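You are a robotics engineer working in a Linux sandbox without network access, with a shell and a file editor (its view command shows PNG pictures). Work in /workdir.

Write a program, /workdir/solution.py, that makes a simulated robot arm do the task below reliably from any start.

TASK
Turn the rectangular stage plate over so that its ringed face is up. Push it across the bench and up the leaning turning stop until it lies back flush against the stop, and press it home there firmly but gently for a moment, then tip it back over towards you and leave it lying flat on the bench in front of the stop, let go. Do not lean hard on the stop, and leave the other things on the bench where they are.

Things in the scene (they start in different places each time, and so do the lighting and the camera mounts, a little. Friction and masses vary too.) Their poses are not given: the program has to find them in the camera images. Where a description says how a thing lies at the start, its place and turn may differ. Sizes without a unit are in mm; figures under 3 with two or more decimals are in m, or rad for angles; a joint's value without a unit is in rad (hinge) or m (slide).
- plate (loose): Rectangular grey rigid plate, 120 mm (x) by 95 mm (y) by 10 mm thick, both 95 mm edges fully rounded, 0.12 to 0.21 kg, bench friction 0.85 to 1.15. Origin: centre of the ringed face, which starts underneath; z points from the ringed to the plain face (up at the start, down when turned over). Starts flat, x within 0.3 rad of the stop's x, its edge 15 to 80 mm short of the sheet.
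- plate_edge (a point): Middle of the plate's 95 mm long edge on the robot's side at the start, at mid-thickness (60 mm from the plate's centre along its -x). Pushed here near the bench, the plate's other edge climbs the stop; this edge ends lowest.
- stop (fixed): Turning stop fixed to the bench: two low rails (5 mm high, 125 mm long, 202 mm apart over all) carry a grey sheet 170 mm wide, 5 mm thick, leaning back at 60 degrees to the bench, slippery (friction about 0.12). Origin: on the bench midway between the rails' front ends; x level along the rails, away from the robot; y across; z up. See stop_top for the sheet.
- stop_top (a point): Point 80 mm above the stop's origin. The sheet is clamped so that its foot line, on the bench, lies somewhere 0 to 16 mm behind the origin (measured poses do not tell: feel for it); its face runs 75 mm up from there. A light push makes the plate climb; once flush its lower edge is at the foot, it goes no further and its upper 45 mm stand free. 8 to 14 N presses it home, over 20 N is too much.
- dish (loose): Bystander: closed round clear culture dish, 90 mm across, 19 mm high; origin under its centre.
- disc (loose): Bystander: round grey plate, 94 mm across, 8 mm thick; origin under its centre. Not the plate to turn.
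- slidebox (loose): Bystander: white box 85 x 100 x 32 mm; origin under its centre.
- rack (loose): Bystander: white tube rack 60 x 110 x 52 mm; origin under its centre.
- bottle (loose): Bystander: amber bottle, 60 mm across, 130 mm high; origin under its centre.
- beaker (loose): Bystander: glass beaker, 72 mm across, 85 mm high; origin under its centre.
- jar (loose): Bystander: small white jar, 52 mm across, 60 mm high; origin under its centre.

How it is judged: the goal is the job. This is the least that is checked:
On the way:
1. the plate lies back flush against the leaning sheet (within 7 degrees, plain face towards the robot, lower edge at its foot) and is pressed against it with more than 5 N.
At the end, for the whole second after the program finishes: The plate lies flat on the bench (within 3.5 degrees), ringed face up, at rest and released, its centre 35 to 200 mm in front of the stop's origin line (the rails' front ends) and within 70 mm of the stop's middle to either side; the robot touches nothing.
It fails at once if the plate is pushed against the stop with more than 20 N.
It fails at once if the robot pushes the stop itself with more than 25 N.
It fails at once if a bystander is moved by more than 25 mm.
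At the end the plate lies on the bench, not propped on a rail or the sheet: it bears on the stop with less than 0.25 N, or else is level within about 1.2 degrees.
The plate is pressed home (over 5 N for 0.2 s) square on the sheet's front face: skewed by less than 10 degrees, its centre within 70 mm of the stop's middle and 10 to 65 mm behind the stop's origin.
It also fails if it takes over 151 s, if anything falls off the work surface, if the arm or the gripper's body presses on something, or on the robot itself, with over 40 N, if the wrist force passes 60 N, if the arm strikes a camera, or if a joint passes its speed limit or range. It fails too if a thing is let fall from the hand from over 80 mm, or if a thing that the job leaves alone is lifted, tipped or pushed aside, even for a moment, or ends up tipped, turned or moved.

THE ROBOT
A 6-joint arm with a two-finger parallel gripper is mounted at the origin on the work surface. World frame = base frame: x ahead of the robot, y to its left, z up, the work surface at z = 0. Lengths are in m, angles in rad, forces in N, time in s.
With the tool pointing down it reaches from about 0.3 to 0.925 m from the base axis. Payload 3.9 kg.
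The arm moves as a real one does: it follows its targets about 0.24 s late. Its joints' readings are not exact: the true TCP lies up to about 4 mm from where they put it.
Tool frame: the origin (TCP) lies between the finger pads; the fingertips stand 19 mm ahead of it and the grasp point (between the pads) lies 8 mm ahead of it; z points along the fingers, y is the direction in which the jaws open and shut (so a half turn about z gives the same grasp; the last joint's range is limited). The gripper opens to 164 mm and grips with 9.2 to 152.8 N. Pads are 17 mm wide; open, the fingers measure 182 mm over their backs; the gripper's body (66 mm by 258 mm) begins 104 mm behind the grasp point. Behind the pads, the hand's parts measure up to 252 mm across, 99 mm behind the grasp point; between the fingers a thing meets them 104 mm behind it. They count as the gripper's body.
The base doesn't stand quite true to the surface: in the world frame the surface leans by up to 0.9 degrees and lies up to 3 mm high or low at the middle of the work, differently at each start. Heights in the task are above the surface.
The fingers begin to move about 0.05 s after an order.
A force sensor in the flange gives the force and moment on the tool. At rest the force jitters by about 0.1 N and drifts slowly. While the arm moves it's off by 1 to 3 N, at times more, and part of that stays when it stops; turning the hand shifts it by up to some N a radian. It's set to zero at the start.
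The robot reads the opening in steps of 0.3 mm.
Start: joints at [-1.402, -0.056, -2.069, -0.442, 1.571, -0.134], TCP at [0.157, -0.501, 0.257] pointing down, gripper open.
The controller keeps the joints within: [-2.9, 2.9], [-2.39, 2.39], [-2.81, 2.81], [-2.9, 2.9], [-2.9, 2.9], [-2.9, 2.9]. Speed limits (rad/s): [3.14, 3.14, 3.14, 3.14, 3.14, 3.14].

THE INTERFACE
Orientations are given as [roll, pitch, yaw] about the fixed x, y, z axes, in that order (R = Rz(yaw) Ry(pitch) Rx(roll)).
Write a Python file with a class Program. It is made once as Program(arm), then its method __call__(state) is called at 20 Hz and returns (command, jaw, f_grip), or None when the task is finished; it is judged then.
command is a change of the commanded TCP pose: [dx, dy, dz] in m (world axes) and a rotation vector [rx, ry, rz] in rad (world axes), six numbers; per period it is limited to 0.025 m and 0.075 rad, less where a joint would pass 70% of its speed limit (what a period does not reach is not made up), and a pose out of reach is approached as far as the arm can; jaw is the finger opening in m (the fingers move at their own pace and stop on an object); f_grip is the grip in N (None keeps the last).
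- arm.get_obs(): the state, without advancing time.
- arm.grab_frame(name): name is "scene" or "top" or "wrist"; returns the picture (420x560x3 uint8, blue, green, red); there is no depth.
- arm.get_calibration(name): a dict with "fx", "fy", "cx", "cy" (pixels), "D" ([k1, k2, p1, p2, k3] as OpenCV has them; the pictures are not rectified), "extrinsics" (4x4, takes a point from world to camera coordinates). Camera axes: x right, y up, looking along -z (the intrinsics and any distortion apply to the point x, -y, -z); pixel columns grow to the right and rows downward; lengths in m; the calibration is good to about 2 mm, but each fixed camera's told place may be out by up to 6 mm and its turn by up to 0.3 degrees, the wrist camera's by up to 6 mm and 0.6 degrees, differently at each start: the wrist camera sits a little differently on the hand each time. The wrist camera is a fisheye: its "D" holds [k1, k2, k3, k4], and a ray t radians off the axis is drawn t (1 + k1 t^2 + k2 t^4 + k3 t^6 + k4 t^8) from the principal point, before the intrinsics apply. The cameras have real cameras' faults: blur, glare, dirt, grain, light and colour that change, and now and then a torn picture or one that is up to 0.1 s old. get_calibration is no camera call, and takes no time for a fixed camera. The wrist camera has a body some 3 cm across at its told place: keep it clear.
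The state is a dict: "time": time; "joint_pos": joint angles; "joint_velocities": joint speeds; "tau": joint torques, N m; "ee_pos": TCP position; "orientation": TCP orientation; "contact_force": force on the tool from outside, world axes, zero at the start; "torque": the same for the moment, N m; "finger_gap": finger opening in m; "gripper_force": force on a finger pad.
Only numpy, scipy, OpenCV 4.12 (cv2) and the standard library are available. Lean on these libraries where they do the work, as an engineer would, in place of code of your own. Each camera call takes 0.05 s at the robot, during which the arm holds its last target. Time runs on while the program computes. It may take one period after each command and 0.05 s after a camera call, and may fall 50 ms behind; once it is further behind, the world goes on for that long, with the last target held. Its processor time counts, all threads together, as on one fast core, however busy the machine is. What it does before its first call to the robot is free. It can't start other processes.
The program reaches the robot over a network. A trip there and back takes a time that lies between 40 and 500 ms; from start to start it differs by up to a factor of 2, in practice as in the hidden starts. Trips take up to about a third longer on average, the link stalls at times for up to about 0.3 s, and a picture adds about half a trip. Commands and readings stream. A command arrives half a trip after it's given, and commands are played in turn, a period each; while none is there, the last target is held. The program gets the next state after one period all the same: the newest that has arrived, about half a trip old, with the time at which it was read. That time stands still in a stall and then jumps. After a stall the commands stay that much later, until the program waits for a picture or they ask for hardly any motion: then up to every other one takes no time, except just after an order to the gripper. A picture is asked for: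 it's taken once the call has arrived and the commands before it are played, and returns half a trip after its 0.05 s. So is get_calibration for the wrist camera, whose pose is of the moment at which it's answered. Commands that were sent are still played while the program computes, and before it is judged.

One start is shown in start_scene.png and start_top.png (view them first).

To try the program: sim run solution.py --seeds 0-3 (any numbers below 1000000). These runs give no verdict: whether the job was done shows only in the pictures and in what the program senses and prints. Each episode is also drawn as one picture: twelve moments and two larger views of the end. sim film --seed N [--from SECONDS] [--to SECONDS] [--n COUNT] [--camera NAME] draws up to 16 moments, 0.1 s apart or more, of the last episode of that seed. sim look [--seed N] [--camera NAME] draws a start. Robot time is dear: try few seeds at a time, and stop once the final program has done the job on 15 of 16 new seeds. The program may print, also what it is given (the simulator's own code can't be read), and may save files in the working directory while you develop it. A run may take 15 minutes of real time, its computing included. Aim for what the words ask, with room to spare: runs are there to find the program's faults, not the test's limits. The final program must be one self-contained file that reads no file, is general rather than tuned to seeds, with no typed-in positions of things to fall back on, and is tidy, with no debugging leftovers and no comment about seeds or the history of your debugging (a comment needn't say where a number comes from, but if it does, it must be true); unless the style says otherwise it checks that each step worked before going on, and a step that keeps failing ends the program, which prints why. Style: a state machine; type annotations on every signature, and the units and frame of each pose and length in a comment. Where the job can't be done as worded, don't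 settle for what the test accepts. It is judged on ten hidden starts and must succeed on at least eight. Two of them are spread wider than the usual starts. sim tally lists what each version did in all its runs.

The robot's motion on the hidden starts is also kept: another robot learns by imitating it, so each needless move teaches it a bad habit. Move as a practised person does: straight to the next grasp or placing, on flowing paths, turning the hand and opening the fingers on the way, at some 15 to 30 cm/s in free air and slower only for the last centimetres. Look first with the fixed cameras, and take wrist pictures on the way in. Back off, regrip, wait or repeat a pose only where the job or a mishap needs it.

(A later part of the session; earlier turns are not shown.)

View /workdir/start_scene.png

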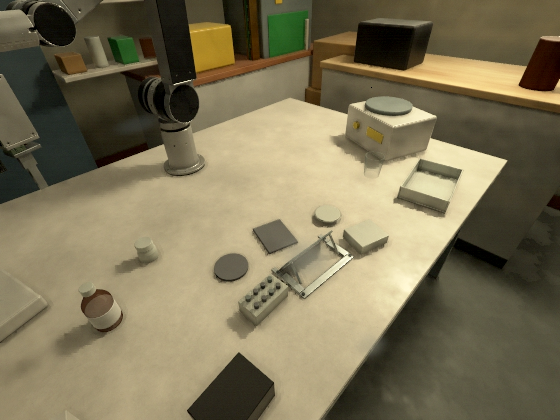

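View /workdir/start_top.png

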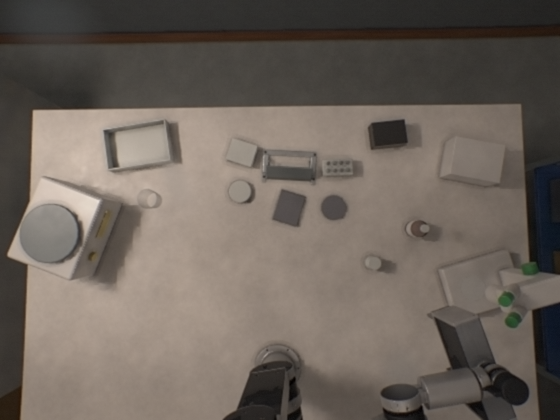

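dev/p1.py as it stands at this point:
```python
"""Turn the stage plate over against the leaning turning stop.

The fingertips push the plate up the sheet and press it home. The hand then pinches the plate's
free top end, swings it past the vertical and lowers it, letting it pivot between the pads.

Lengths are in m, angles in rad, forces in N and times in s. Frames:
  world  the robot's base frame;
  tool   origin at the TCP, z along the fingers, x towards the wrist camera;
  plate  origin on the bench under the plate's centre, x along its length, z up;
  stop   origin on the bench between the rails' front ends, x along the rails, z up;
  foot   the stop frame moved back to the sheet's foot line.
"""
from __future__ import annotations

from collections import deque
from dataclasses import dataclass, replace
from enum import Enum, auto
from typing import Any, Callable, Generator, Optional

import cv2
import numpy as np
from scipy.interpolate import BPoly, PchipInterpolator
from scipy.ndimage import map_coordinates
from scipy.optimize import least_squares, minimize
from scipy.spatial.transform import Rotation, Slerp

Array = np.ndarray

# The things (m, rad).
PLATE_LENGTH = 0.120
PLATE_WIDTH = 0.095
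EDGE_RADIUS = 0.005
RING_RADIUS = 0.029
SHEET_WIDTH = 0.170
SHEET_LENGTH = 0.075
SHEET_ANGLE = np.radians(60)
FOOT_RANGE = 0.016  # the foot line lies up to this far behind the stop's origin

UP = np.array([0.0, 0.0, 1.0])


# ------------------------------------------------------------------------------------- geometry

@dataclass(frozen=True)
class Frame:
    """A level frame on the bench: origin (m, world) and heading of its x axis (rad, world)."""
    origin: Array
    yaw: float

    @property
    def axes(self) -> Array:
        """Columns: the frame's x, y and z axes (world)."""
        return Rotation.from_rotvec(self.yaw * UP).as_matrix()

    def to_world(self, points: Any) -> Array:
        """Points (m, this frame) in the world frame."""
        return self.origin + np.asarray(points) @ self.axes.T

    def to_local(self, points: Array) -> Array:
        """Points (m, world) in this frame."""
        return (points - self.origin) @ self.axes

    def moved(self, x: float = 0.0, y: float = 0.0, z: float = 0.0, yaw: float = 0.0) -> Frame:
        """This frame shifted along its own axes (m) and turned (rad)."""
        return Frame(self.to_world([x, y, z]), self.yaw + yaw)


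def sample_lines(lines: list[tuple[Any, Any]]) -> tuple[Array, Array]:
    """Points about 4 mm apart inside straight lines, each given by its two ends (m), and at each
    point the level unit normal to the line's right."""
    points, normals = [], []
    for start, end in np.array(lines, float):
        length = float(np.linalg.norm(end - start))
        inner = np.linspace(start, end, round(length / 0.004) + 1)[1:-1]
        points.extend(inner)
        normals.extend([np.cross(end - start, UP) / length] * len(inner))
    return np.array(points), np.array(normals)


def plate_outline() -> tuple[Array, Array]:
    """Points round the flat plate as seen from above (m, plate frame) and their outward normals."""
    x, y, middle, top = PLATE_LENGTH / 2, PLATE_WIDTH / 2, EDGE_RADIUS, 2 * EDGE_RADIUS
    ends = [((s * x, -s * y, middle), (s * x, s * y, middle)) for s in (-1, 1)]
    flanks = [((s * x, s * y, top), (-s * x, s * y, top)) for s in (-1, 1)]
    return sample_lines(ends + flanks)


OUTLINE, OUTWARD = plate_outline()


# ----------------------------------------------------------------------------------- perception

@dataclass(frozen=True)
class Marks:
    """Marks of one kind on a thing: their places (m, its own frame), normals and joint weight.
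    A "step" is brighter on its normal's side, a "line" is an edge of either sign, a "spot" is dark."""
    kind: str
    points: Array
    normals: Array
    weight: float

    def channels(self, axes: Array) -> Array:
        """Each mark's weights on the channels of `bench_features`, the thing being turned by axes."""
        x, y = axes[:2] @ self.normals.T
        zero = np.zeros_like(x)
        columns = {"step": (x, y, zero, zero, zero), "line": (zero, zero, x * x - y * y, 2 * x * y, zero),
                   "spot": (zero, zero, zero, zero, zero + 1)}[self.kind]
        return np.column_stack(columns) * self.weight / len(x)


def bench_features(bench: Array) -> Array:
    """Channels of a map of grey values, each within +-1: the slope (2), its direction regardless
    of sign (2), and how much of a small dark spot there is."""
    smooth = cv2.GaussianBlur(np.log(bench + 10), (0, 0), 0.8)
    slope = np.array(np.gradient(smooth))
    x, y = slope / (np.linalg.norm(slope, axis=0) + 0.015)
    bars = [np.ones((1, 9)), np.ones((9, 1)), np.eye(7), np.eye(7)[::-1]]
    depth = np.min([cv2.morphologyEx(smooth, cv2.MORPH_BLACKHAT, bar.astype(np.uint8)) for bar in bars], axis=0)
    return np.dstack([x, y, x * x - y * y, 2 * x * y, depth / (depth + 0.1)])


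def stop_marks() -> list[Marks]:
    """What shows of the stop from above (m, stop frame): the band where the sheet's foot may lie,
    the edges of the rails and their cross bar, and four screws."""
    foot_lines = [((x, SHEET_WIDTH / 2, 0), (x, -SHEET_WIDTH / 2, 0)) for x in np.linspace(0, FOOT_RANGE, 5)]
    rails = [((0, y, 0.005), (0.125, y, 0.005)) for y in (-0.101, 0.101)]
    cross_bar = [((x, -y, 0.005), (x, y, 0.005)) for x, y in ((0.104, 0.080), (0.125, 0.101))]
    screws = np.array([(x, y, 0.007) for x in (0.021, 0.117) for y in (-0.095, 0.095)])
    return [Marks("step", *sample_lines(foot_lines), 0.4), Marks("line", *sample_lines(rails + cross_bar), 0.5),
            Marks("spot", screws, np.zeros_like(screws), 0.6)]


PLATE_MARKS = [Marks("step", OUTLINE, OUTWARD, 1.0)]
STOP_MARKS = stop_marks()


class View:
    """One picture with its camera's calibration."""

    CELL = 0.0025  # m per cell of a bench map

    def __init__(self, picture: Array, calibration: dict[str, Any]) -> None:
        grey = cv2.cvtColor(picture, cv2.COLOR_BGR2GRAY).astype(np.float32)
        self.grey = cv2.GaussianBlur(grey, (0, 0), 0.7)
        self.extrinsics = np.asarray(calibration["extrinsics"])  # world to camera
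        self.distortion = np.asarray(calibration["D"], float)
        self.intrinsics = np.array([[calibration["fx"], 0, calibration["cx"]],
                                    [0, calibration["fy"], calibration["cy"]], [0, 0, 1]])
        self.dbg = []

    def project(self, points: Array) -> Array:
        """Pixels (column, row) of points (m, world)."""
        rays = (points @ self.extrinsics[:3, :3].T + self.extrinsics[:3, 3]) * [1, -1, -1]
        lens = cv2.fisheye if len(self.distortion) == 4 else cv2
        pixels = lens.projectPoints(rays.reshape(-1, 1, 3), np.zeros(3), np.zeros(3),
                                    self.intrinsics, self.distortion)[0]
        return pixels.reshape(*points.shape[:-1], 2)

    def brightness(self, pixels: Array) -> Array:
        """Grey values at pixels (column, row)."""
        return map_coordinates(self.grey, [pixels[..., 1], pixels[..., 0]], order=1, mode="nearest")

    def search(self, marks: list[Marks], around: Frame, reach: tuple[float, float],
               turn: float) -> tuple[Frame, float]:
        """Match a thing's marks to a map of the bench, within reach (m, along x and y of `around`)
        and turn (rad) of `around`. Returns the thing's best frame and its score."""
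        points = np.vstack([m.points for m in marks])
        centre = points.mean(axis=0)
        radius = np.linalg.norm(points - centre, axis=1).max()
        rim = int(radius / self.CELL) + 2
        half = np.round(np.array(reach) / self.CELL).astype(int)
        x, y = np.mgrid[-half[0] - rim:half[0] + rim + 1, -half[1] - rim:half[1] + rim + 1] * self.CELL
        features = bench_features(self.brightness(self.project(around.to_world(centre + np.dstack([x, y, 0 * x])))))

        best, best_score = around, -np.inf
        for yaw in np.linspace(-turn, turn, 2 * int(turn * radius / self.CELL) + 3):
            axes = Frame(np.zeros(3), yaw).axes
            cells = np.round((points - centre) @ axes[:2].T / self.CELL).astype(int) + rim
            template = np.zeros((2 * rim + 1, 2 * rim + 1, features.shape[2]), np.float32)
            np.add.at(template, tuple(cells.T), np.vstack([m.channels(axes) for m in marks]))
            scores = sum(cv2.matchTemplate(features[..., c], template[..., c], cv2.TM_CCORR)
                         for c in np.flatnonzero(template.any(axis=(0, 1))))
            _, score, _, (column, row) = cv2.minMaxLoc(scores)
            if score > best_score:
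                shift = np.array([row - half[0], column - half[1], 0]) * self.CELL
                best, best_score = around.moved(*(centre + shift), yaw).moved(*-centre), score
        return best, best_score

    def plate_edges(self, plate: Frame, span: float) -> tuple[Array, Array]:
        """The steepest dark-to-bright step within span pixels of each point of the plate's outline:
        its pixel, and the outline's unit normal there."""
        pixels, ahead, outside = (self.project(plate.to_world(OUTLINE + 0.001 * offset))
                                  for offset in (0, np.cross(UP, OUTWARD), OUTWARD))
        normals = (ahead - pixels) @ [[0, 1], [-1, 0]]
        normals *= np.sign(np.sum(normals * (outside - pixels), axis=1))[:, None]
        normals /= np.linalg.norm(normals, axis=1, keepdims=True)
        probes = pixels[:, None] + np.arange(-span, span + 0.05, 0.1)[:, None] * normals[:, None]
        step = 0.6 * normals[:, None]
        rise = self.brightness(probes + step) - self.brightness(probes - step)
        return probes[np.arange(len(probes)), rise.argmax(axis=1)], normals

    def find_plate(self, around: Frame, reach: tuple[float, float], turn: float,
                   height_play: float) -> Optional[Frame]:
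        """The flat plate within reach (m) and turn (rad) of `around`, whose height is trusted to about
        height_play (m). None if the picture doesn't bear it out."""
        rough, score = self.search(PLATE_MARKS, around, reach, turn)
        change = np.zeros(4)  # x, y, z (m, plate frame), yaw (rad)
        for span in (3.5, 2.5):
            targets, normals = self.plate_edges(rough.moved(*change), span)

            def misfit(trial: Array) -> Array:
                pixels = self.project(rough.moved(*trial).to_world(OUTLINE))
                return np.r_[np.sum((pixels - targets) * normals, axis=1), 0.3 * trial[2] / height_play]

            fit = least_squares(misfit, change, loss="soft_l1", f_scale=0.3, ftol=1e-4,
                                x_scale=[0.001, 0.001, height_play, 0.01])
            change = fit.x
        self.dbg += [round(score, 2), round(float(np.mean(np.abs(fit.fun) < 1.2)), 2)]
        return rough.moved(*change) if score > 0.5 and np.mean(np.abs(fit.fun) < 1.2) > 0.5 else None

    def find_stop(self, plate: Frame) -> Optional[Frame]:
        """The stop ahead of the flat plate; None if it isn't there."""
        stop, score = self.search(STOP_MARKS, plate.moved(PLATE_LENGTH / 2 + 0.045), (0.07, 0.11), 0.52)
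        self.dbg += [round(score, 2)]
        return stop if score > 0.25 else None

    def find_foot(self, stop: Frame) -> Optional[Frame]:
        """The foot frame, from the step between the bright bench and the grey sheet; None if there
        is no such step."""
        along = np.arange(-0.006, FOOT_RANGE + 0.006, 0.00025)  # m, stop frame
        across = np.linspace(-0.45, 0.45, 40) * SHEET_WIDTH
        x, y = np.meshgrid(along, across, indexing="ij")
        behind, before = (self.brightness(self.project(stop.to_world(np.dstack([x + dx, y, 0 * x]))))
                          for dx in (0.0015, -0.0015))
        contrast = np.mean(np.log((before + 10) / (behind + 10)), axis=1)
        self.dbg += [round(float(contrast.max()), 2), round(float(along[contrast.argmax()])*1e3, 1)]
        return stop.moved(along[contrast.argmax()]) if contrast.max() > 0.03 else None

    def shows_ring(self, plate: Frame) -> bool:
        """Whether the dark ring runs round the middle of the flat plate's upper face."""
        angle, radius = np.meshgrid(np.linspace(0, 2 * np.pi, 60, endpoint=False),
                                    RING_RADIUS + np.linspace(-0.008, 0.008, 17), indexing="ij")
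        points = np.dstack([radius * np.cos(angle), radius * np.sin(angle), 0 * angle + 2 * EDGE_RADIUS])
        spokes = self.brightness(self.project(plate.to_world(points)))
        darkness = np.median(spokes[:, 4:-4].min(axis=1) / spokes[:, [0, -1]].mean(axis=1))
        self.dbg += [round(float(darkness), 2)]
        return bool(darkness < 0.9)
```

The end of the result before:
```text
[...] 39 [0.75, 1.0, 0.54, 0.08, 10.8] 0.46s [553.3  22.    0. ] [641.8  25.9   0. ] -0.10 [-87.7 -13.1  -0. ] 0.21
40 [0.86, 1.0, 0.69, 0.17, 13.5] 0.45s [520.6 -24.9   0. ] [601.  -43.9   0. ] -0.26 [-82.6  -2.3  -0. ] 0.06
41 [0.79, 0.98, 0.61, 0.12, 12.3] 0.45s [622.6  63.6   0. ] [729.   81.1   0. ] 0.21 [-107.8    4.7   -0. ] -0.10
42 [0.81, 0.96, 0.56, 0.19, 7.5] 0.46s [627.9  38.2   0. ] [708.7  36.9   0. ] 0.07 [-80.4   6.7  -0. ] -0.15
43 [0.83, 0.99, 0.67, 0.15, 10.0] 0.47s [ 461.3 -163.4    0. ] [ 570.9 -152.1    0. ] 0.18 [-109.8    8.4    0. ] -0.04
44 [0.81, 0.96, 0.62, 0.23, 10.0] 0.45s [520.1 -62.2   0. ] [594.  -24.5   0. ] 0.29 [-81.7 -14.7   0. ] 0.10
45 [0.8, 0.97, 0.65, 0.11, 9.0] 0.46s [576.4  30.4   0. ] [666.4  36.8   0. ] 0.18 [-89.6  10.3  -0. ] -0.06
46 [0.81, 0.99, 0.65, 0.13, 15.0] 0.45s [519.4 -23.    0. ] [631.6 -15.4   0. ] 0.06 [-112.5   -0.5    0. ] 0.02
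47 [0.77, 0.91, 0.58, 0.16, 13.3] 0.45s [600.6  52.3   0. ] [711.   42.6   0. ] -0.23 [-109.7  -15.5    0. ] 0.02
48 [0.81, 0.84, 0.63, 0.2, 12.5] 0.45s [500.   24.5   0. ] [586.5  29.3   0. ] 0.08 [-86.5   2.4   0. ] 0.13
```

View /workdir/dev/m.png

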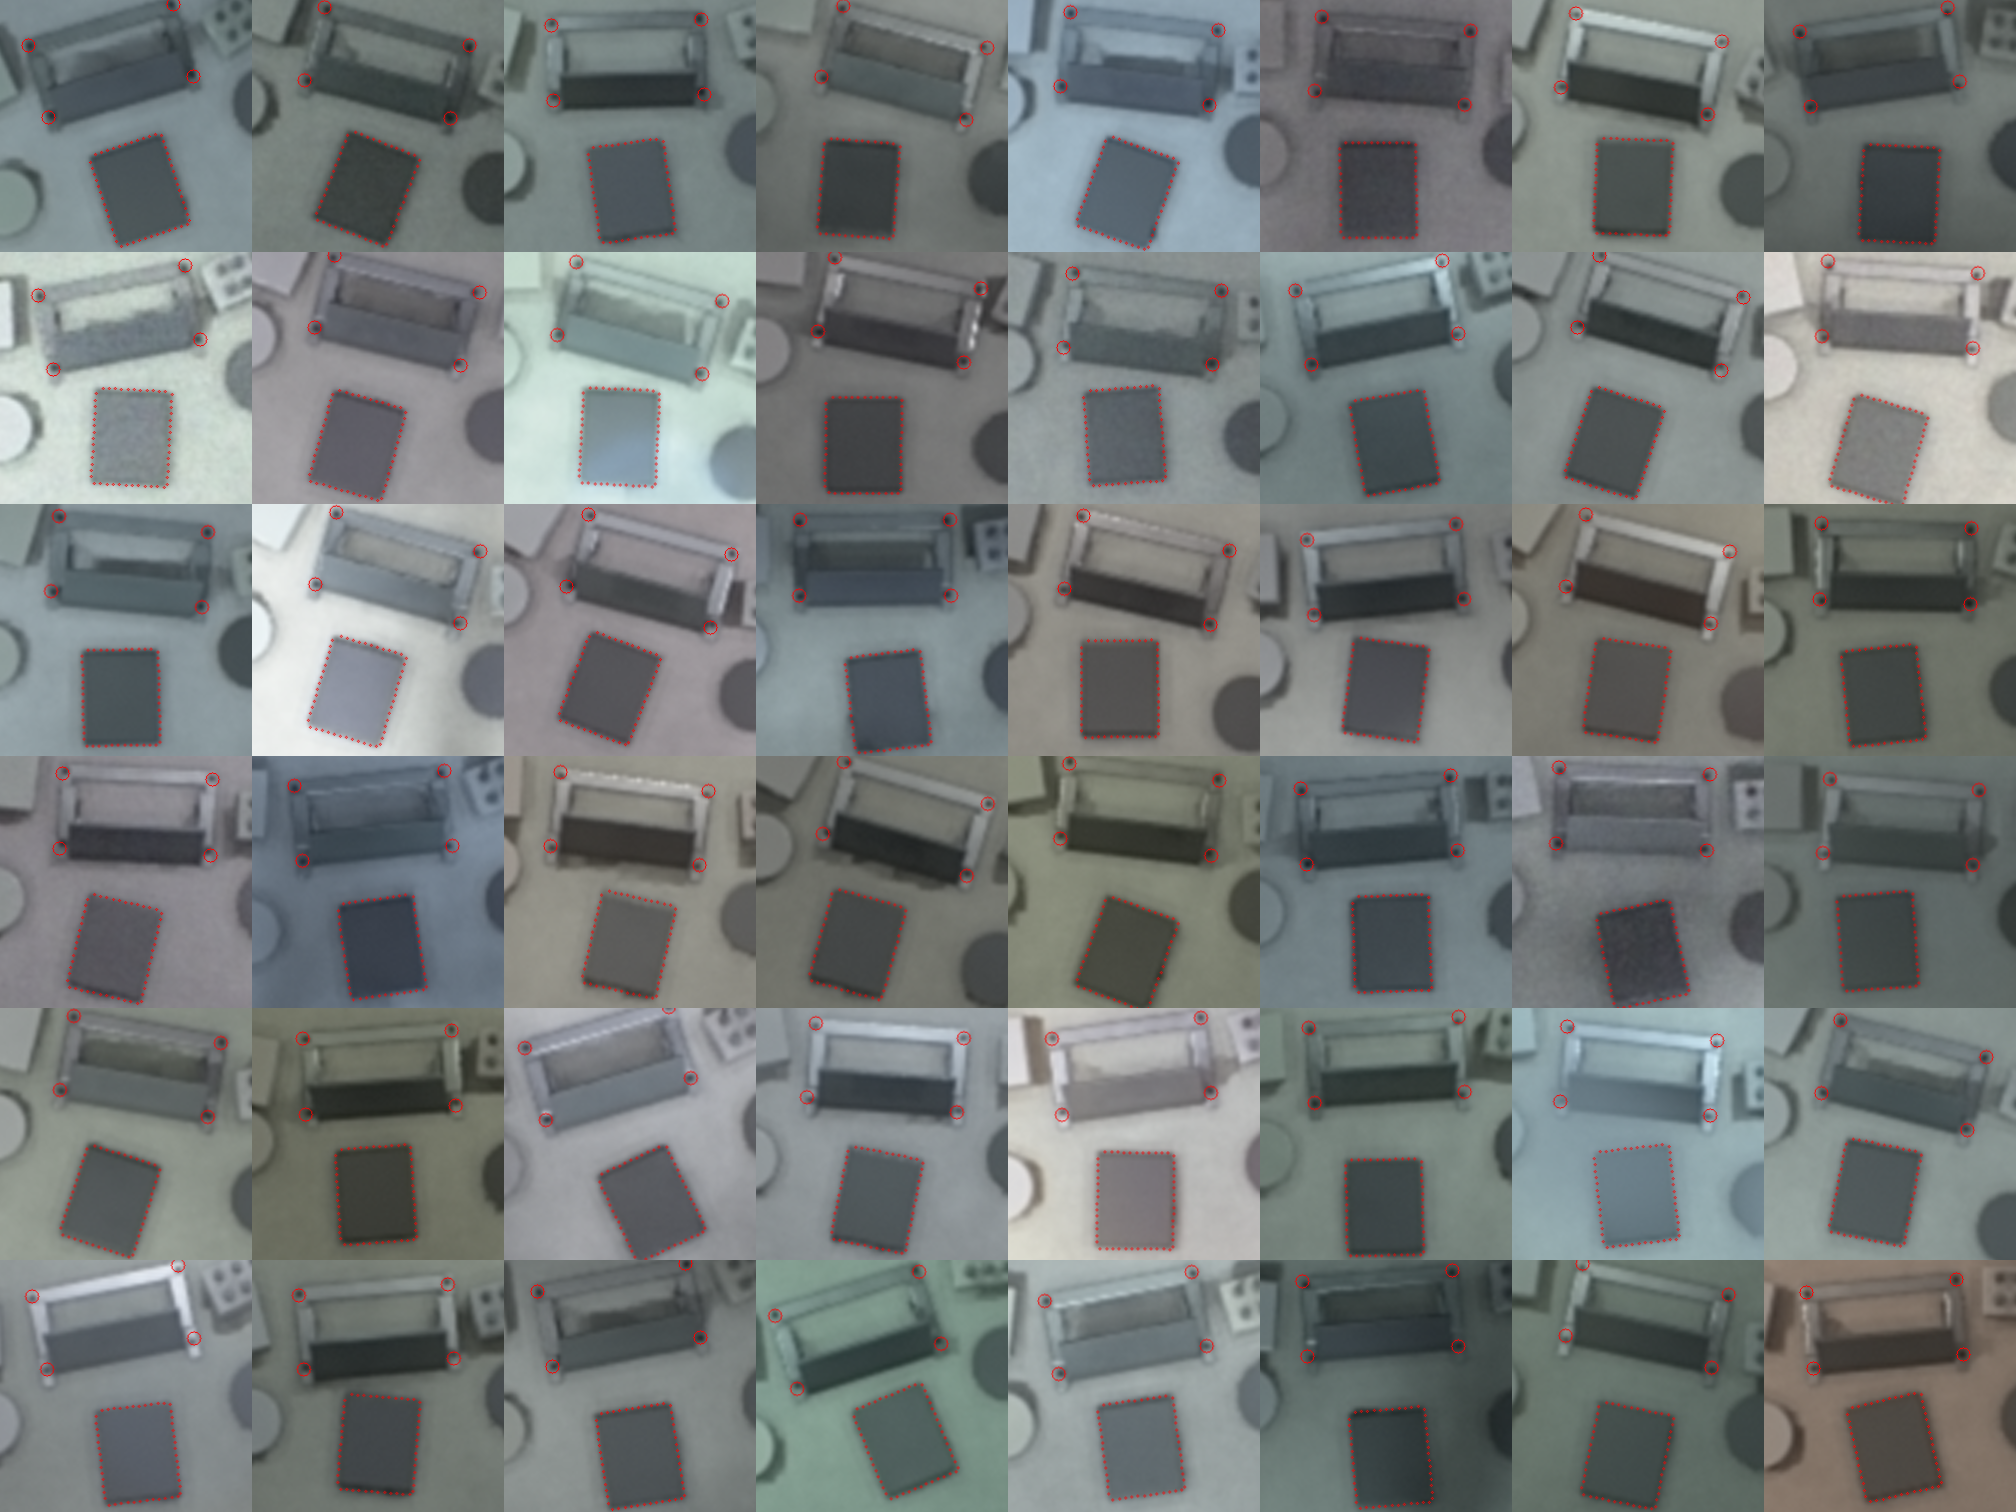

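```bash
cd /workdir; python3 - <<'E'
s=open('dev/p1.py').read()
s=s.replace('(0.021, 0.117)','(0.020, 0.116)')
a=s.index('    def find_foot('); b=s.index('    def shows_ring')
s=s[:a]+'''    def find_foot(self, stop: Frame) -> Optional[Frame]:
        """The foot frame, from the step between the bright bench and the grey sheet; None if there
        is no such step."""
        pitch = 0.00025  # m between the places tried
        along = np.arange(-0.008, FOOT_RANGE + 0.008, pitch)  # m, stop frame
        x, y = np.meshgrid(along, np.linspace(-0.45, 0.45, 30) * SHEET_WIDTH, indexing="ij")
        turns = np.linspace(-0.04, 0.04, 9)
        strips = np.array([stop.moved(yaw=turn).to_world(np.dstack([x, y, 0 * x])) for turn in turns])
        profiles = np.log(self.brightness(self.project(strips)) + 10).mean(axis=2)
        contrast = profiles[:, :-12] - profiles[:, 12:]
        turn, place = np.unravel_index(contrast.argmax(), contrast.shape)
        self.dbg += [round(float(contrast.max()), 2), round(float(along[place + 6])*1e3, 1), turns[turn].round(2)]
        return stop.moved(yaw=turns[turn]).moved(along[place + 6]) if contrast.max() > 0.03 else None

'''+s[b:]
s=s.replace('''UP = np.array([0.0, 0.0, 1.0])
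''','''# The robot (m in the tool frame, s).
PERIOD = 0.05
ARM_LAG = 0.24
FINGER_TIP = np.array([0.0085, 0.0, 0.019])  # between the fingertips' front corners, which push
PIVOT = np.array([0.0, 0.0, 0.0125])  # where the plate turns between the pads

# Pushing and pressing (m, rad, N).
PUSH_GAP = 0.055
PUSH_LEAN = np.radians(8)
HOVER_HEIGHT = 0.050  # of the fingertips, for the wrist picture
BENCH_DOUBT = 0.008  # the bench may be this much higher than seen
FOOT_DOUBT = 0.009  # the foot may be this much nearer than seen
FEEL_OVERRUN = 0.0007  # how far a feeling move may run on before a contact is answered
CONTACT_FORCE = 2.0
PRESS_FORCE = 11.0  # square to the sheet
LEANING_FORCE = 1.8  # the part of it that the climbing plate already bears
STIFFNESS = 9000.0  # N/m, of the arm pressing the plate home

# Tipping (m, N).
OPEN_GAP = 0.135
GRIP_RADIUS = 0.1085  # from the axis of the plate's lower edge to the pivot
FIRM_GRIP = 20.0
LOOSE_GRIP = 9.2

MAX_TRIES = 3
UP = np.array([0.0, 0.0, 1.0])
''')
s+='''

# --------------------------------------------------------------------------------------- motion

@dataclass(frozen=True)
class Pose:
    """A pose of the tool: TCP position (m, world) and rotation (tool to world)."""
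    position: Array
    rotation: Rotation

    @staticmethod
    def placing(tool_point: Array, frame: Frame, place: Any, lean: float) -> Pose:
        """The pose that puts a point of the tool (m, tool frame) at a place (m, in `frame`), fingers
        down, jaws along the frame's y and the wrist leaning towards its +x by `lean` (rad)."""
        rotation = Rotation.from_euler("xyz", [np.pi, lean, frame.yaw])
        return Pose(frame.to_world(place) - rotation.apply(tool_point), rotation)

    def point(self, tool_point: Array) -> Array:
        """Where a point of the tool (m, tool frame) is in the world."""
        return self.position + self.rotation.apply(tool_point)

    def shifted(self, offset: Array) -> Pose:
        """This pose moved by an offset (m, world)."""
        return Pose(self.position + offset, self.rotation)

    def matrix(self) -> Array:
        """The 4x4 transform from the tool frame to the world."""
        return np.block([[self.rotation.as_matrix(), self.position[:, None]], [np.zeros(3), 1.0]])


def progress(duration: float) -> Array:
    """The share of a move done after each period: from rest to rest with least jerk."""
    t = np.linspace(0, 1, int(np.ceil(duration / PERIOD)) + 1)[1:]
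    return t ** 3 * (10 - 15 * t + 6 * t * t)


def sweep(start: Pose, via: list[Array], goal: Pose, speed: float = 0.17) -> list[Pose]:
    """A pose per period along a Bezier curve with inner control points `via` (m, world), at a mean
    speed (m/s), the hand turning on the way."""
    knots = np.linspace(0, 1, 200)
    curve = BPoly(np.array([start.position, *via, goal.position])[:, None], [0, 1])
    covered = np.r_[0, np.cumsum(np.linalg.norm(np.diff(curve(knots), axis=0), axis=1))]
    angle = (goal.rotation * start.rotation.inv()).magnitude()
    shares = progress(max(covered[-1] / speed, angle / 0.35, 0.6))
    turning = Slerp([0, 1], Rotation.concatenate([start.rotation, goal.rotation]))
    return [Pose(position, rotation) for position, rotation
            in zip(curve(np.interp(shares * covered[-1], covered, knots)), turning(shares.clip(0, 1)))]


# -------------------------------------------------------------------------------- state machine

class State(Enum):
    SURVEY = auto()  # find plate and stop with the top camera
    APPROACH = auto()  # bring the fingers behind the plate and measure with the wrist camera
    LAND = auto()  # feel for the bench
    PUSH = auto()  # push the plate across the bench and up the sheet
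    SEAT = auto()  # feel for the foot
    PRESS = auto()  # press the plate home
    GRIP = auto()  # pinch its free top end
    TIP = auto()  # swing it over and lay it down
    LEAVE = auto()  # let go, rise and check the result
    DONE = auto()


class StepFailed(Exception):
    """A step's check failed. `resume` is the state to try again from; None ends the program."""

    def __init__(self, reason: str, resume: Optional[State]) -> None:
        super().__init__(reason)
        self.resume = resume


Motion = Generator[Pose, None, Any]  # yields a target pose per period
Step = Generator[Pose, None, State]  # a state's motion; returns the next state


class Program:
    """Runs the state machine, one target pose per call."""

    def __init__(self, arm: Any) -> None:
        self.arm = arm
        self.machine = self.run()
        self.readings: deque[dict[str, Any]] = deque(maxlen=40)
        self.jaw = 0.164  # m
        self.grip = FIRM_GRIP  # N
        self.target: Pose  # as last commanded
        self.delay: float  # s from a command until the readings show its effect
        self.wrist_lens: dict[str, Any]  # the wrist camera's calibration
        self.wrist_mount: Array  # 4x4, tool frame to wrist camera
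        self.plate: Frame  # as last seen lying flat
        self.stop: Frame
        self.foot: Frame
        self.bench: float  # m, world height of the bench as felt
        self.free_force: Array  # N, world: the force reading just before the last contact
        self.hinge: Frame  # on the bench under the axis of the seated plate's lower edge

    def __call__(self, state: dict[str, Any]) -> Optional[tuple[Array, float, float]]:
        self.readings.append(state)
        pose = next(self.machine, None)
        if pose is None:
            return None
        command = np.r_[pose.position - self.target.position,
                        (pose.rotation * self.target.rotation.inv()).as_rotvec()]
        self.target = pose
        return command, self.jaw, self.grip

    def run(self) -> Motion:
        """Go from state to state until the job is done or a step keeps failing."""
        steps = {State.SURVEY: self.survey, State.APPROACH: self.approach, State.LAND: self.land,
                 State.PUSH: self.push, State.SEAT: self.seat, State.PRESS: self.press,
                 State.GRIP: self.pinch, State.TIP: self.tip, State.LEAVE: self.leave}
        failures: Counter[State] = Counter()
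        self.meet_robot()
        state = State.SURVEY
        while state is not State.DONE:
            self.tag = state.name  # DEV
            try:
                state = yield from steps[state]()
            except StepFailed as failure:
                failures[state] += 1
                print(f"{state.name} failed: {failure}")
                if failure.resume is None or failures[state] >= MAX_TRIES:
                    print("Giving up.")
                    return
                state = failure.resume
        print("Done: the plate lies flat in front of the stop, ringed face up.")

    # Sensing and small moves.

    def measured_pose(self) -> Pose:
        """The tool's pose in the newest reading."""
        state = self.arm.get_obs()
        return Pose(np.array(state["ee_pos"]), Rotation.from_euler("xyz", state["orientation"]))

    def meet_robot(self) -> None:
        """While the arm still rests, note the wrist camera's mount and time a trip over the link."""
        self.arm.get_calibration("wrist")
        asked = self.arm.get_obs()["time"]
        self.wrist_lens = self.arm.get_calibration("wrist")
        self.delay = float(np.clip(self.arm.get_obs()["time"] - asked, 0.15, 0.6)) + ARM_LAG
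        self.target = self.measured_pose()
        self.wrist_mount = self.wrist_lens["extrinsics"] @ self.target.matrix()
        self.note('delay', self.delay)  # DEV

    def wrist_view(self) -> Motion:
        """Let the arm come to rest and return the wrist camera's view."""
        yield from self.hold(0.3)
        picture = self.arm.grab_frame("wrist")
        extrinsics = self.wrist_mount @ np.linalg.inv(self.measured_pose().matrix())
        return View(picture, {**self.wrist_lens, "extrinsics": extrinsics})

    def force(self, newest: int, oldest: int) -> Array:
        """The median force (N, world) of the readings from `newest` to `oldest` periods ago."""
        return np.median([r["contact_force"] for r in reversed(self.readings)][newest:oldest + 1], axis=0)

    def hold(self, duration: float) -> Motion:
        """Keep the target for a duration (s)."""
        for _ in range(round(duration / PERIOD)):
            yield self.target

    def feel(self, direction: Array, travel: float) -> Motion:
        """Creep along a direction (world) for up to `travel` (m), until something pushes back.
        Returns whether it did; the target has then run on by about FEEL_OVERRUN."""
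        stride = FEEL_OVERRUN / self.delay * PERIOD
        start = self.target.position
        while (self.target.position - start) @ direction < travel:
            link_stalled = self.readings[-1]["time"] == self.readings[-3]["time"]
            yield self.target if link_stalled else self.target.shifted(stride * direction)
            self.free_force = self.force(12, 24)
            if (self.free_force - self.force(0, 2)) @ direction > CONTACT_FORCE:
                return True
        return False

    def withdraw(self) -> Motion:
        """Take the fingers back and up, clear of the plate."""
        back = -0.02 * self.stop.axes[:, 0]
        yield from sweep(self.target, [self.target.position + back], self.target.shifted(back + HOVER_HEIGHT * UP))

    def landing(self, margin: float, height: float) -> Pose:
        """The pushing pose with both fingers at least `margin` (m) short of the plate's near edge and
        their tips at a height (m, world)."""
        edge = self.stop.to_local(self.plate.to_world([-PLATE_LENGTH / 2, 0, 0]))
        skew = 0.7 * PUSH_GAP * abs(np.tan(self.plate.yaw - self.stop.yaw))
        place = [edge[0] - skew - margin, edge[1], height - self.stop.origin[2]]
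        return Pose.placing(FINGER_TIP, self.stop, place, PUSH_LEAN)

    def on_arc(self, angle: float, lean: float, drag: float = 0.0, lift: float = 0.0) -> Pose:
        """The pose that holds the plate at an angle (rad from the bench behind it), its lower edge
        dragged towards the robot and lifted from the hinge (m)."""
        place = [GRIP_RADIUS * np.cos(angle) - drag, 0, EDGE_RADIUS + GRIP_RADIUS * np.sin(angle) + lift]
        return Pose.placing(PIVOT, self.hinge, place, lean)

    def grip_lean(self) -> float:
        """The hand's lean (rad) at the pinch. It leans less far out and more close in, so that the
        whole swing stays within the arm's reach."""
        return float(np.radians(np.interp(np.linalg.norm(self.hinge.origin[:2]), [0.50, 0.82], [44, 18])))

    # The states.

    def survey(self) -> Step:
        view = View(self.arm.grab_frame("top"), self.arm.get_calibration("top"))
        within_reach = Frame(np.array([0.58, 0.0, 0.0]), 0.0)  # middle of the arm's working area
        plate = view.find_plate(within_reach, (0.27, 0.36), 0.85, height_play=1e-5)
        stop = plate and view.find_stop(plate)
        self.note('top', view.dbg, plate, stop)  # DEV
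        if stop is None:
            yield from self.hold(0.2)
            raise StepFailed("the top camera doesn't show the plate in front of the stop", State.SURVEY)
        self.plate, self.stop = plate, stop
        return State.APPROACH

    def approach(self) -> Step:
        self.jaw = PUSH_GAP
        hover = self.landing(0.016, HOVER_HEIGHT)
        overhead = np.r_[hover.position[:2], max(hover.position[2], self.target.position[2])]
        yield from sweep(self.target, [overhead], hover)
        view = yield from self.wrist_view()
        plate = view.find_plate(self.plate, (0.03, 0.03), 0.1, height_play=0.02)
        if plate is None:
            raise StepFailed("the wrist camera doesn't show the plate", State.APPROACH)
        self.stop = plate.moved(*self.plate.to_local(self.stop.origin), self.stop.yaw - self.plate.yaw)
        self.plate = plate
        foot = view.find_foot(self.stop)
        self.note('wrist', view.dbg, plate, foot)  # DEV
        if foot is None:
            raise StepFailed("the wrist camera doesn't show the sheet's foot", State.APPROACH)
        self.foot, self.stop = foot, Frame(self.stop.origin, foot.yaw)
        self.note('resync', self.measured_pose().position - self.target.position)  # DEV
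        self.target = self.measured_pose()
        return State.LAND

    def land(self) -> Step:
        yield from sweep(self.target, [], self.landing(0.014, self.plate.origin[2] + BENCH_DOUBT), speed=0.05)
        if not (yield from self.feel(-UP, 3 * BENCH_DOUBT)):
            raise StepFailed("the fingers don't meet the bench", None)
        self.bench = self.target.point(FINGER_TIP)[2] + FEEL_OVERRUN
        self.note('bench', self.bench, self.bench - self.plate.origin[2])  # DEV
        yield self.target.shifted((FEEL_OVERRUN + 0.002) * UP)
        return State.PUSH

    def push(self) -> Step:
        """The tips rise slightly on the way, so they neither scrape a sloping bench nor pin the plate."""
        start = self.foot.to_local(self.target.point(FINGER_TIP))
        seated = -EDGE_RADIUS * (1 + np.tan(SHEET_ANGLE / 2))  # m, foot frame: the tips' x once home
        length = seated - FOOT_DOUBT - start[0]
        end = [start[0] + length, np.clip(start[1], -0.012, 0.012), start[2] + 0.009 * length]
        path = sweep(self.target, [], Pose.placing(FINGER_TIP, self.foot, end, PUSH_LEAN), speed=0.055)
        unloaded = self.force(12, 24)
        for pose in path:
            yield pose
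            if (unloaded - self.force(0, 2)) @ self.foot.axes[:, 0] > PRESS_FORCE:
                yield self.measured_pose().shifted(-0.003 * self.foot.axes[:, 0])
                yield from self.withdraw()
                raise StepFailed("the plate jams on its way", State.APPROACH)
        return State.SEAT

    def seat(self) -> Step:
        travel = FOOT_DOUBT - self.foot.to_local(self.target.point(FINGER_TIP))[0]
        if not (yield from self.feel(self.foot.axes[:, 0], travel)):
            yield from self.withdraw()
            raise StepFailed("the plate doesn't come up against the sheet's foot", State.APPROACH)
        return State.PRESS

    def press(self) -> Step:
        """The tips press slightly upwards, so that the sheet takes the load and not the bench."""
        forward = self.foot.axes[:, 0]
        normal = np.sin(SHEET_ANGLE) * forward - np.cos(SHEET_ANGLE) * UP  # into the sheet
        yield self.target.shifted(0.00025 * (forward + UP))
        for _ in range(6):
            yield from self.hold(self.delay + 0.35)
            load = LEANING_FORCE + (self.free_force - self.force(0, 4)) @ normal
            self.note('press', load, self.force(0, 4) - self.free_force)  # DEV
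            if abs(load - PRESS_FORCE) < 1.8:
                break
            if load < LEANING_FORCE + CONTACT_FORCE / 2:
                raise StepFailed("the plate gave way", State.SEAT)
            yield self.target.shifted(min((PRESS_FORCE - load) / STIFFNESS, 0.0006) * (forward + 0.2 * UP))
        else:
            yield from self.withdraw()
            raise StepFailed(f"the pressing force doesn't settle ({load:.1f} N)", None)
        axis = self.target.point(FINGER_TIP) + (EDGE_RADIUS - load / STIFFNESS) * forward
        self.hinge = Frame(np.r_[axis[:2], self.bench], self.foot.yaw)
        self.note('hinge', self.foot.to_local(self.hinge.origin) + [.0029, 0, 0])  # DEV
        return State.GRIP

    def pinch(self) -> Step:
        """The fingers rise in front of the plate, opening, and then pass either side of its top end."""
        goal = self.on_arc(SHEET_ANGLE, self.grip_lean())
        forward = self.hinge.axes[:, 0]
        via = [self.target.position - 0.015 * forward + 0.02 * UP, goal.position - 0.045 * forward]
        for pose in sweep(self.target, via, goal, speed=0.1):
            if pose.point(FINGER_TIP)[2] > self.bench + 0.006:
                self.jaw = OPEN_GAP
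            yield pose
        self.jaw, self.grip = PLATE_WIDTH - 0.02, FIRM_GRIP
        for _ in range(round((self.delay + 1.0) / PERIOD)):
            yield self.target
            if self.holds_plate():
                return State.TIP
        self.jaw = OPEN_GAP
        yield from self.hold(0.4)
        raise StepFailed("the pads don't close on the plate's sides", State.GRIP)

    def holds_plate(self) -> bool:
        """Whether the pads squeeze something as wide as the plate."""
        state = self.readings[-1]
        return abs(state["finger_gap"] - PLATE_WIDTH) < 0.002 and state["gripper_force"] > 0.4 * self.grip

    def tip(self) -> Step:
        """The hand turns with the plate until it is well past the vertical. With a loose grip it then
        sinks; the lower edge trails on the bench, which turns the plate between the pads."""
        first = self.grip_lean()
        last = np.radians(np.interp(np.linalg.norm(self.hinge.origin[:2]), [0.47, 0.54], [10, 0]))
        angles = np.radians([60, 80, 105, 120, 140, 179.5])
        leans = np.r_[first - (angles[:3] - angles[0]), first - np.radians(48), 0, last]
        leans[4] = (2 * leans[3] + last) / 3
        drags = [0.0, 0.002, 0.005, 0.014, 0.025, 0.032]
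        lifts = [0.0, 0.003, 0.004, 0.002, 0.001, 0.0015]
        plan = PchipInterpolator(angles, np.c_[leans, drags, lifts])
        for angle in angles[0] + (angles[-1] - angles[0]) * progress(3.8):
            self.grip = FIRM_GRIP if angle < angles[2] else LOOSE_GRIP
            yield self.on_arc(angle, *plan(angle))
        yield from self.hold(0.2)
        if not self.holds_plate():
            print("The plate slipped from the pads on the way down.")
        self.plate = self.hinge.moved(-drags[-1] - PLATE_LENGTH / 2 + EDGE_RADIUS)
        return State.LEAVE

    def leave(self) -> Step:
        self.jaw = PLATE_WIDTH + 0.025
        yield from self.hold(0.2)
        yield from sweep(self.target, [self.target.position + 0.03 * UP],
                         self.target.shifted(0.08 * UP - 0.02 * self.hinge.axes[:, 0]), speed=0.09)
        view = yield from self.wrist_view()
        plate = view.find_plate(self.plate, (0.05, 0.05), 0.4, height_play=0.005)
        ringed = plate is not None and view.shows_ring(plate)
        self.note('end', view.dbg, plate and self.stop.to_local(plate.origin), plate and plate.yaw - self.stop.yaw)  # DEV
        if plate is None:
            raise StepFailed("the plate isn't seen lying flat", State.LEAVE)
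        self.plate = plate
        if not ringed:
            raise StepFailed("the plain face is still up", State.APPROACH)
        x, y, _ = self.stop.to_local(plate.origin)
        if not (-0.2 < x < -0.035 and abs(y) < 0.07):
            raise StepFailed("the plate doesn't lie in front of the stop", None)
        return State.DONE
'''
s=s.replace('from collections import deque','from collections import Counter, deque').replace('dataclass, replace','dataclass').replace('Any, Callable, ','Any, ').replace('least_squares, minimize','least_squares')
import re
s='\n'.join(l+'  # DEV' if 'self.dbg' in l and '# DEV' not in l else l for l in s.split('\n'))
open('dev/src.py','w').write(s)
E
cat > dev/wrap.txt <<'E'

import pickle, time as _t
np.set_printoptions(precision=4,suppress=True,linewidth=200)
class _Arm:
    def __init__(s,a,p): s.a=a; s.p=p
    def __getattr__(s,n): return getattr(s.a,n)
    def grab_frame(s,n):
        im=s.a.grab_frame(n); s.p.pics.append((n,im,s.a.get_obs(),s.p.tag)); return im
_P=Program
class Program(_P):
    def __init__(s,arm):
        s.log=[]; s.pics=[]; s.notes={}; s.tag=''; _P.__init__(s,_Arm(arm,s))
    def note(s,k,*a):
        a=[(x.origin,round(float(x.yaw),3)) if isinstance(x,Frame) else x for x in a]
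        s.notes[k]=a; print('%.1f'%s.arm.get_obs()['time'],k,*a)
        if k=='hinge' and EXTRA: s.arm.grab_frame('wrist')
    def __call__(s,st):
        r=_P.__call__(s,st)
        s.log.append(dict(st,cp=s.target.position.copy(),tag=s.tag))
        if r is None or len(s.log)%100==0:
            s.fn=getattr(s,'fn','/workdir/dev/runs/%d.pkl'%(_t.time()*1000))
            if r is None:
                pickle.dump(dict(log=s.log,pics=s.pics,notes=s.notes,lens=s.wrist_lens,mount=s.wrist_mount,top=s.arm.get_calibration('top')),open(s.fn,'wb')); print(s.fn)
        return r
EXTRA=True
E
cat > dev/build.sh <<'E'
cd /workdir; cat dev/src.py dev/wrap.txt > dev/run.py; grep -v '# DEV' dev/src.py > solution.py
E
mkdir -p dev/runs; sh dev/build.sh; sim run dev/run.py --seeds 1-3
```

```text
seed 1: ran (51.85 s, 0.58 s of it while the program computed)
  peaks (forces smoothed over 0.04 s; joint_speed as a share of its limit): {'wrist_N': 17.42, 'joint_speed': 0.63}
  printed:
    0.7 delay 0.6733
    1.9 top [0.84, 0.96, 0.81] (array([0.5548, 0.036 , 0.    ]), 0.295) (array([0.6569, 0.0523, 0.    ]), 0.276)
    7.3 wrist [0.87, 0.9, 0.32, 3.8, np.float64(-0.01)] (array([0.557 , 0.0303, 0.0047]), 0.29) (array([0.6629, 0.047 , 0.0047]), 0.261)
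    7.3 resync [ 0.0001 -0.0004  0.0005]
    18.7 bench 0.002363214296029114 -0.002320347541957166
    36.0 press 14.15143259247428 [-9.7055 -2.2341  7.4631]
    37.1 press 14.188757059607633 [-9.7323 -2.2837  7.4707]
    38.1 press 14.091112034544972 [-9.6725 -2.2409  7.3946]
    39.1 press 14.07831996390568 [-8.7152 -2.1522  9.0106]
    40.2 press 13.311534054246977 [-7.53   -2.1598  9.4572]
    41.3 press 10.698157614750887 [-5.3805 -2.0561  7.874 ]
    41.3 hinge [ 0.0022  0.0094 -0.0023]
    50.3 end [0.86, 0.81, 0.66] [-0.0812  0.0112  0.0035] -0.012224553049902331
    Done: the plate lies flat in front of the stop, ringed face up.
    /workdir/dev/runs/1799220703938.pkl
seed 2: ran (49.73 s, 0.59 s of it while the program computed)
  peaks (forces smoothed over 0.04 s; joint_speed as a share of its limit): {'wrist_N': 12.71, 'joint_speed': 0.62}
  printed:
    0.5 delay 0.5484
    1.5 top [0.85, 0.91, 0.83] (array([0.5315, 0.031 , 0.    ]), -0.355) (array([0.6256, 0.0252, 0.    ]), -0.24)
    6.5 wrist [0.85, 0.64, 0.36, 7.0, np.float64(0.02)] (array([0.5209, 0.0293, 0.0073]), -0.391) (array([0.6216, 0.0184, 0.0073]), -0.256)
    6.5 resync [ 0.     -0.0001  0.0004]
    18.8 bench 0.0013027943945931398 -0.006042888402625499
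    34.9 press 13.401681319412232 [-9.2334  1.0471  7.2716]
    35.8 press 13.465664887693935 [-9.3672  0.9698  7.2092]
    36.8 press 13.397190642123004 [-9.2834  1.0306  7.1859]
    37.7 press 13.212361887250099 [-9.      0.9153  7.3417]
    38.7 press 12.88318504898141 [-8.1286  0.8933  8.1534]
    39.6 press 12.488208223965836 [-7.51    0.7669  8.4553]
    39.6 hinge [ 0.0041 -0.0068 -0.006 ]
    48.2 end [0.84, 0.74, 0.68] [-0.0801 -0.014   0.0094] 0.004851519274141902
    Done: the plate lies flat in front of the stop, ringed face up.
    /workdir/dev/runs/1799220703612.pkl
seed 3: ran (32.13 s, 0.47 s of it while the program computed)
  peaks (forces smoothed over 0.04 s; joint_speed as a share of its limit): {'wrist_N': 0.74, 'joint_speed': 0.22}
  printed:
    0.7 delay 0.6733
    1.8 top [0.8, 1.0, 0.61] (array([ 0.5196, -0.0411,  0.    ]), 0.163) (array([ 0.6202, -0.0355,  0.    ]), 0.066)
    6.7 wrist [0.8, 0.9, 0.59, 1.0, np.float64(-0.03)] (array([ 0.5202, -0.0398,  0.0133]), 0.16) (array([ 0.6219, -0.0343,  0.0133]), 0.034)
    6.7 resync [ 0.     -0.0001  0.0003]
    LAND failed: the fingers don't meet the bench
    Giving up.
    /workdir/dev/runs/1799220703718.pkl
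seed 1 drawn, picture: /workdir/pics/film_6_1.png
seed 2 drawn, picture: /workdir/pics/film_6_2.png
seed 3 drawn, picture: /workdir/pics/film_6_3.png
3 run
```

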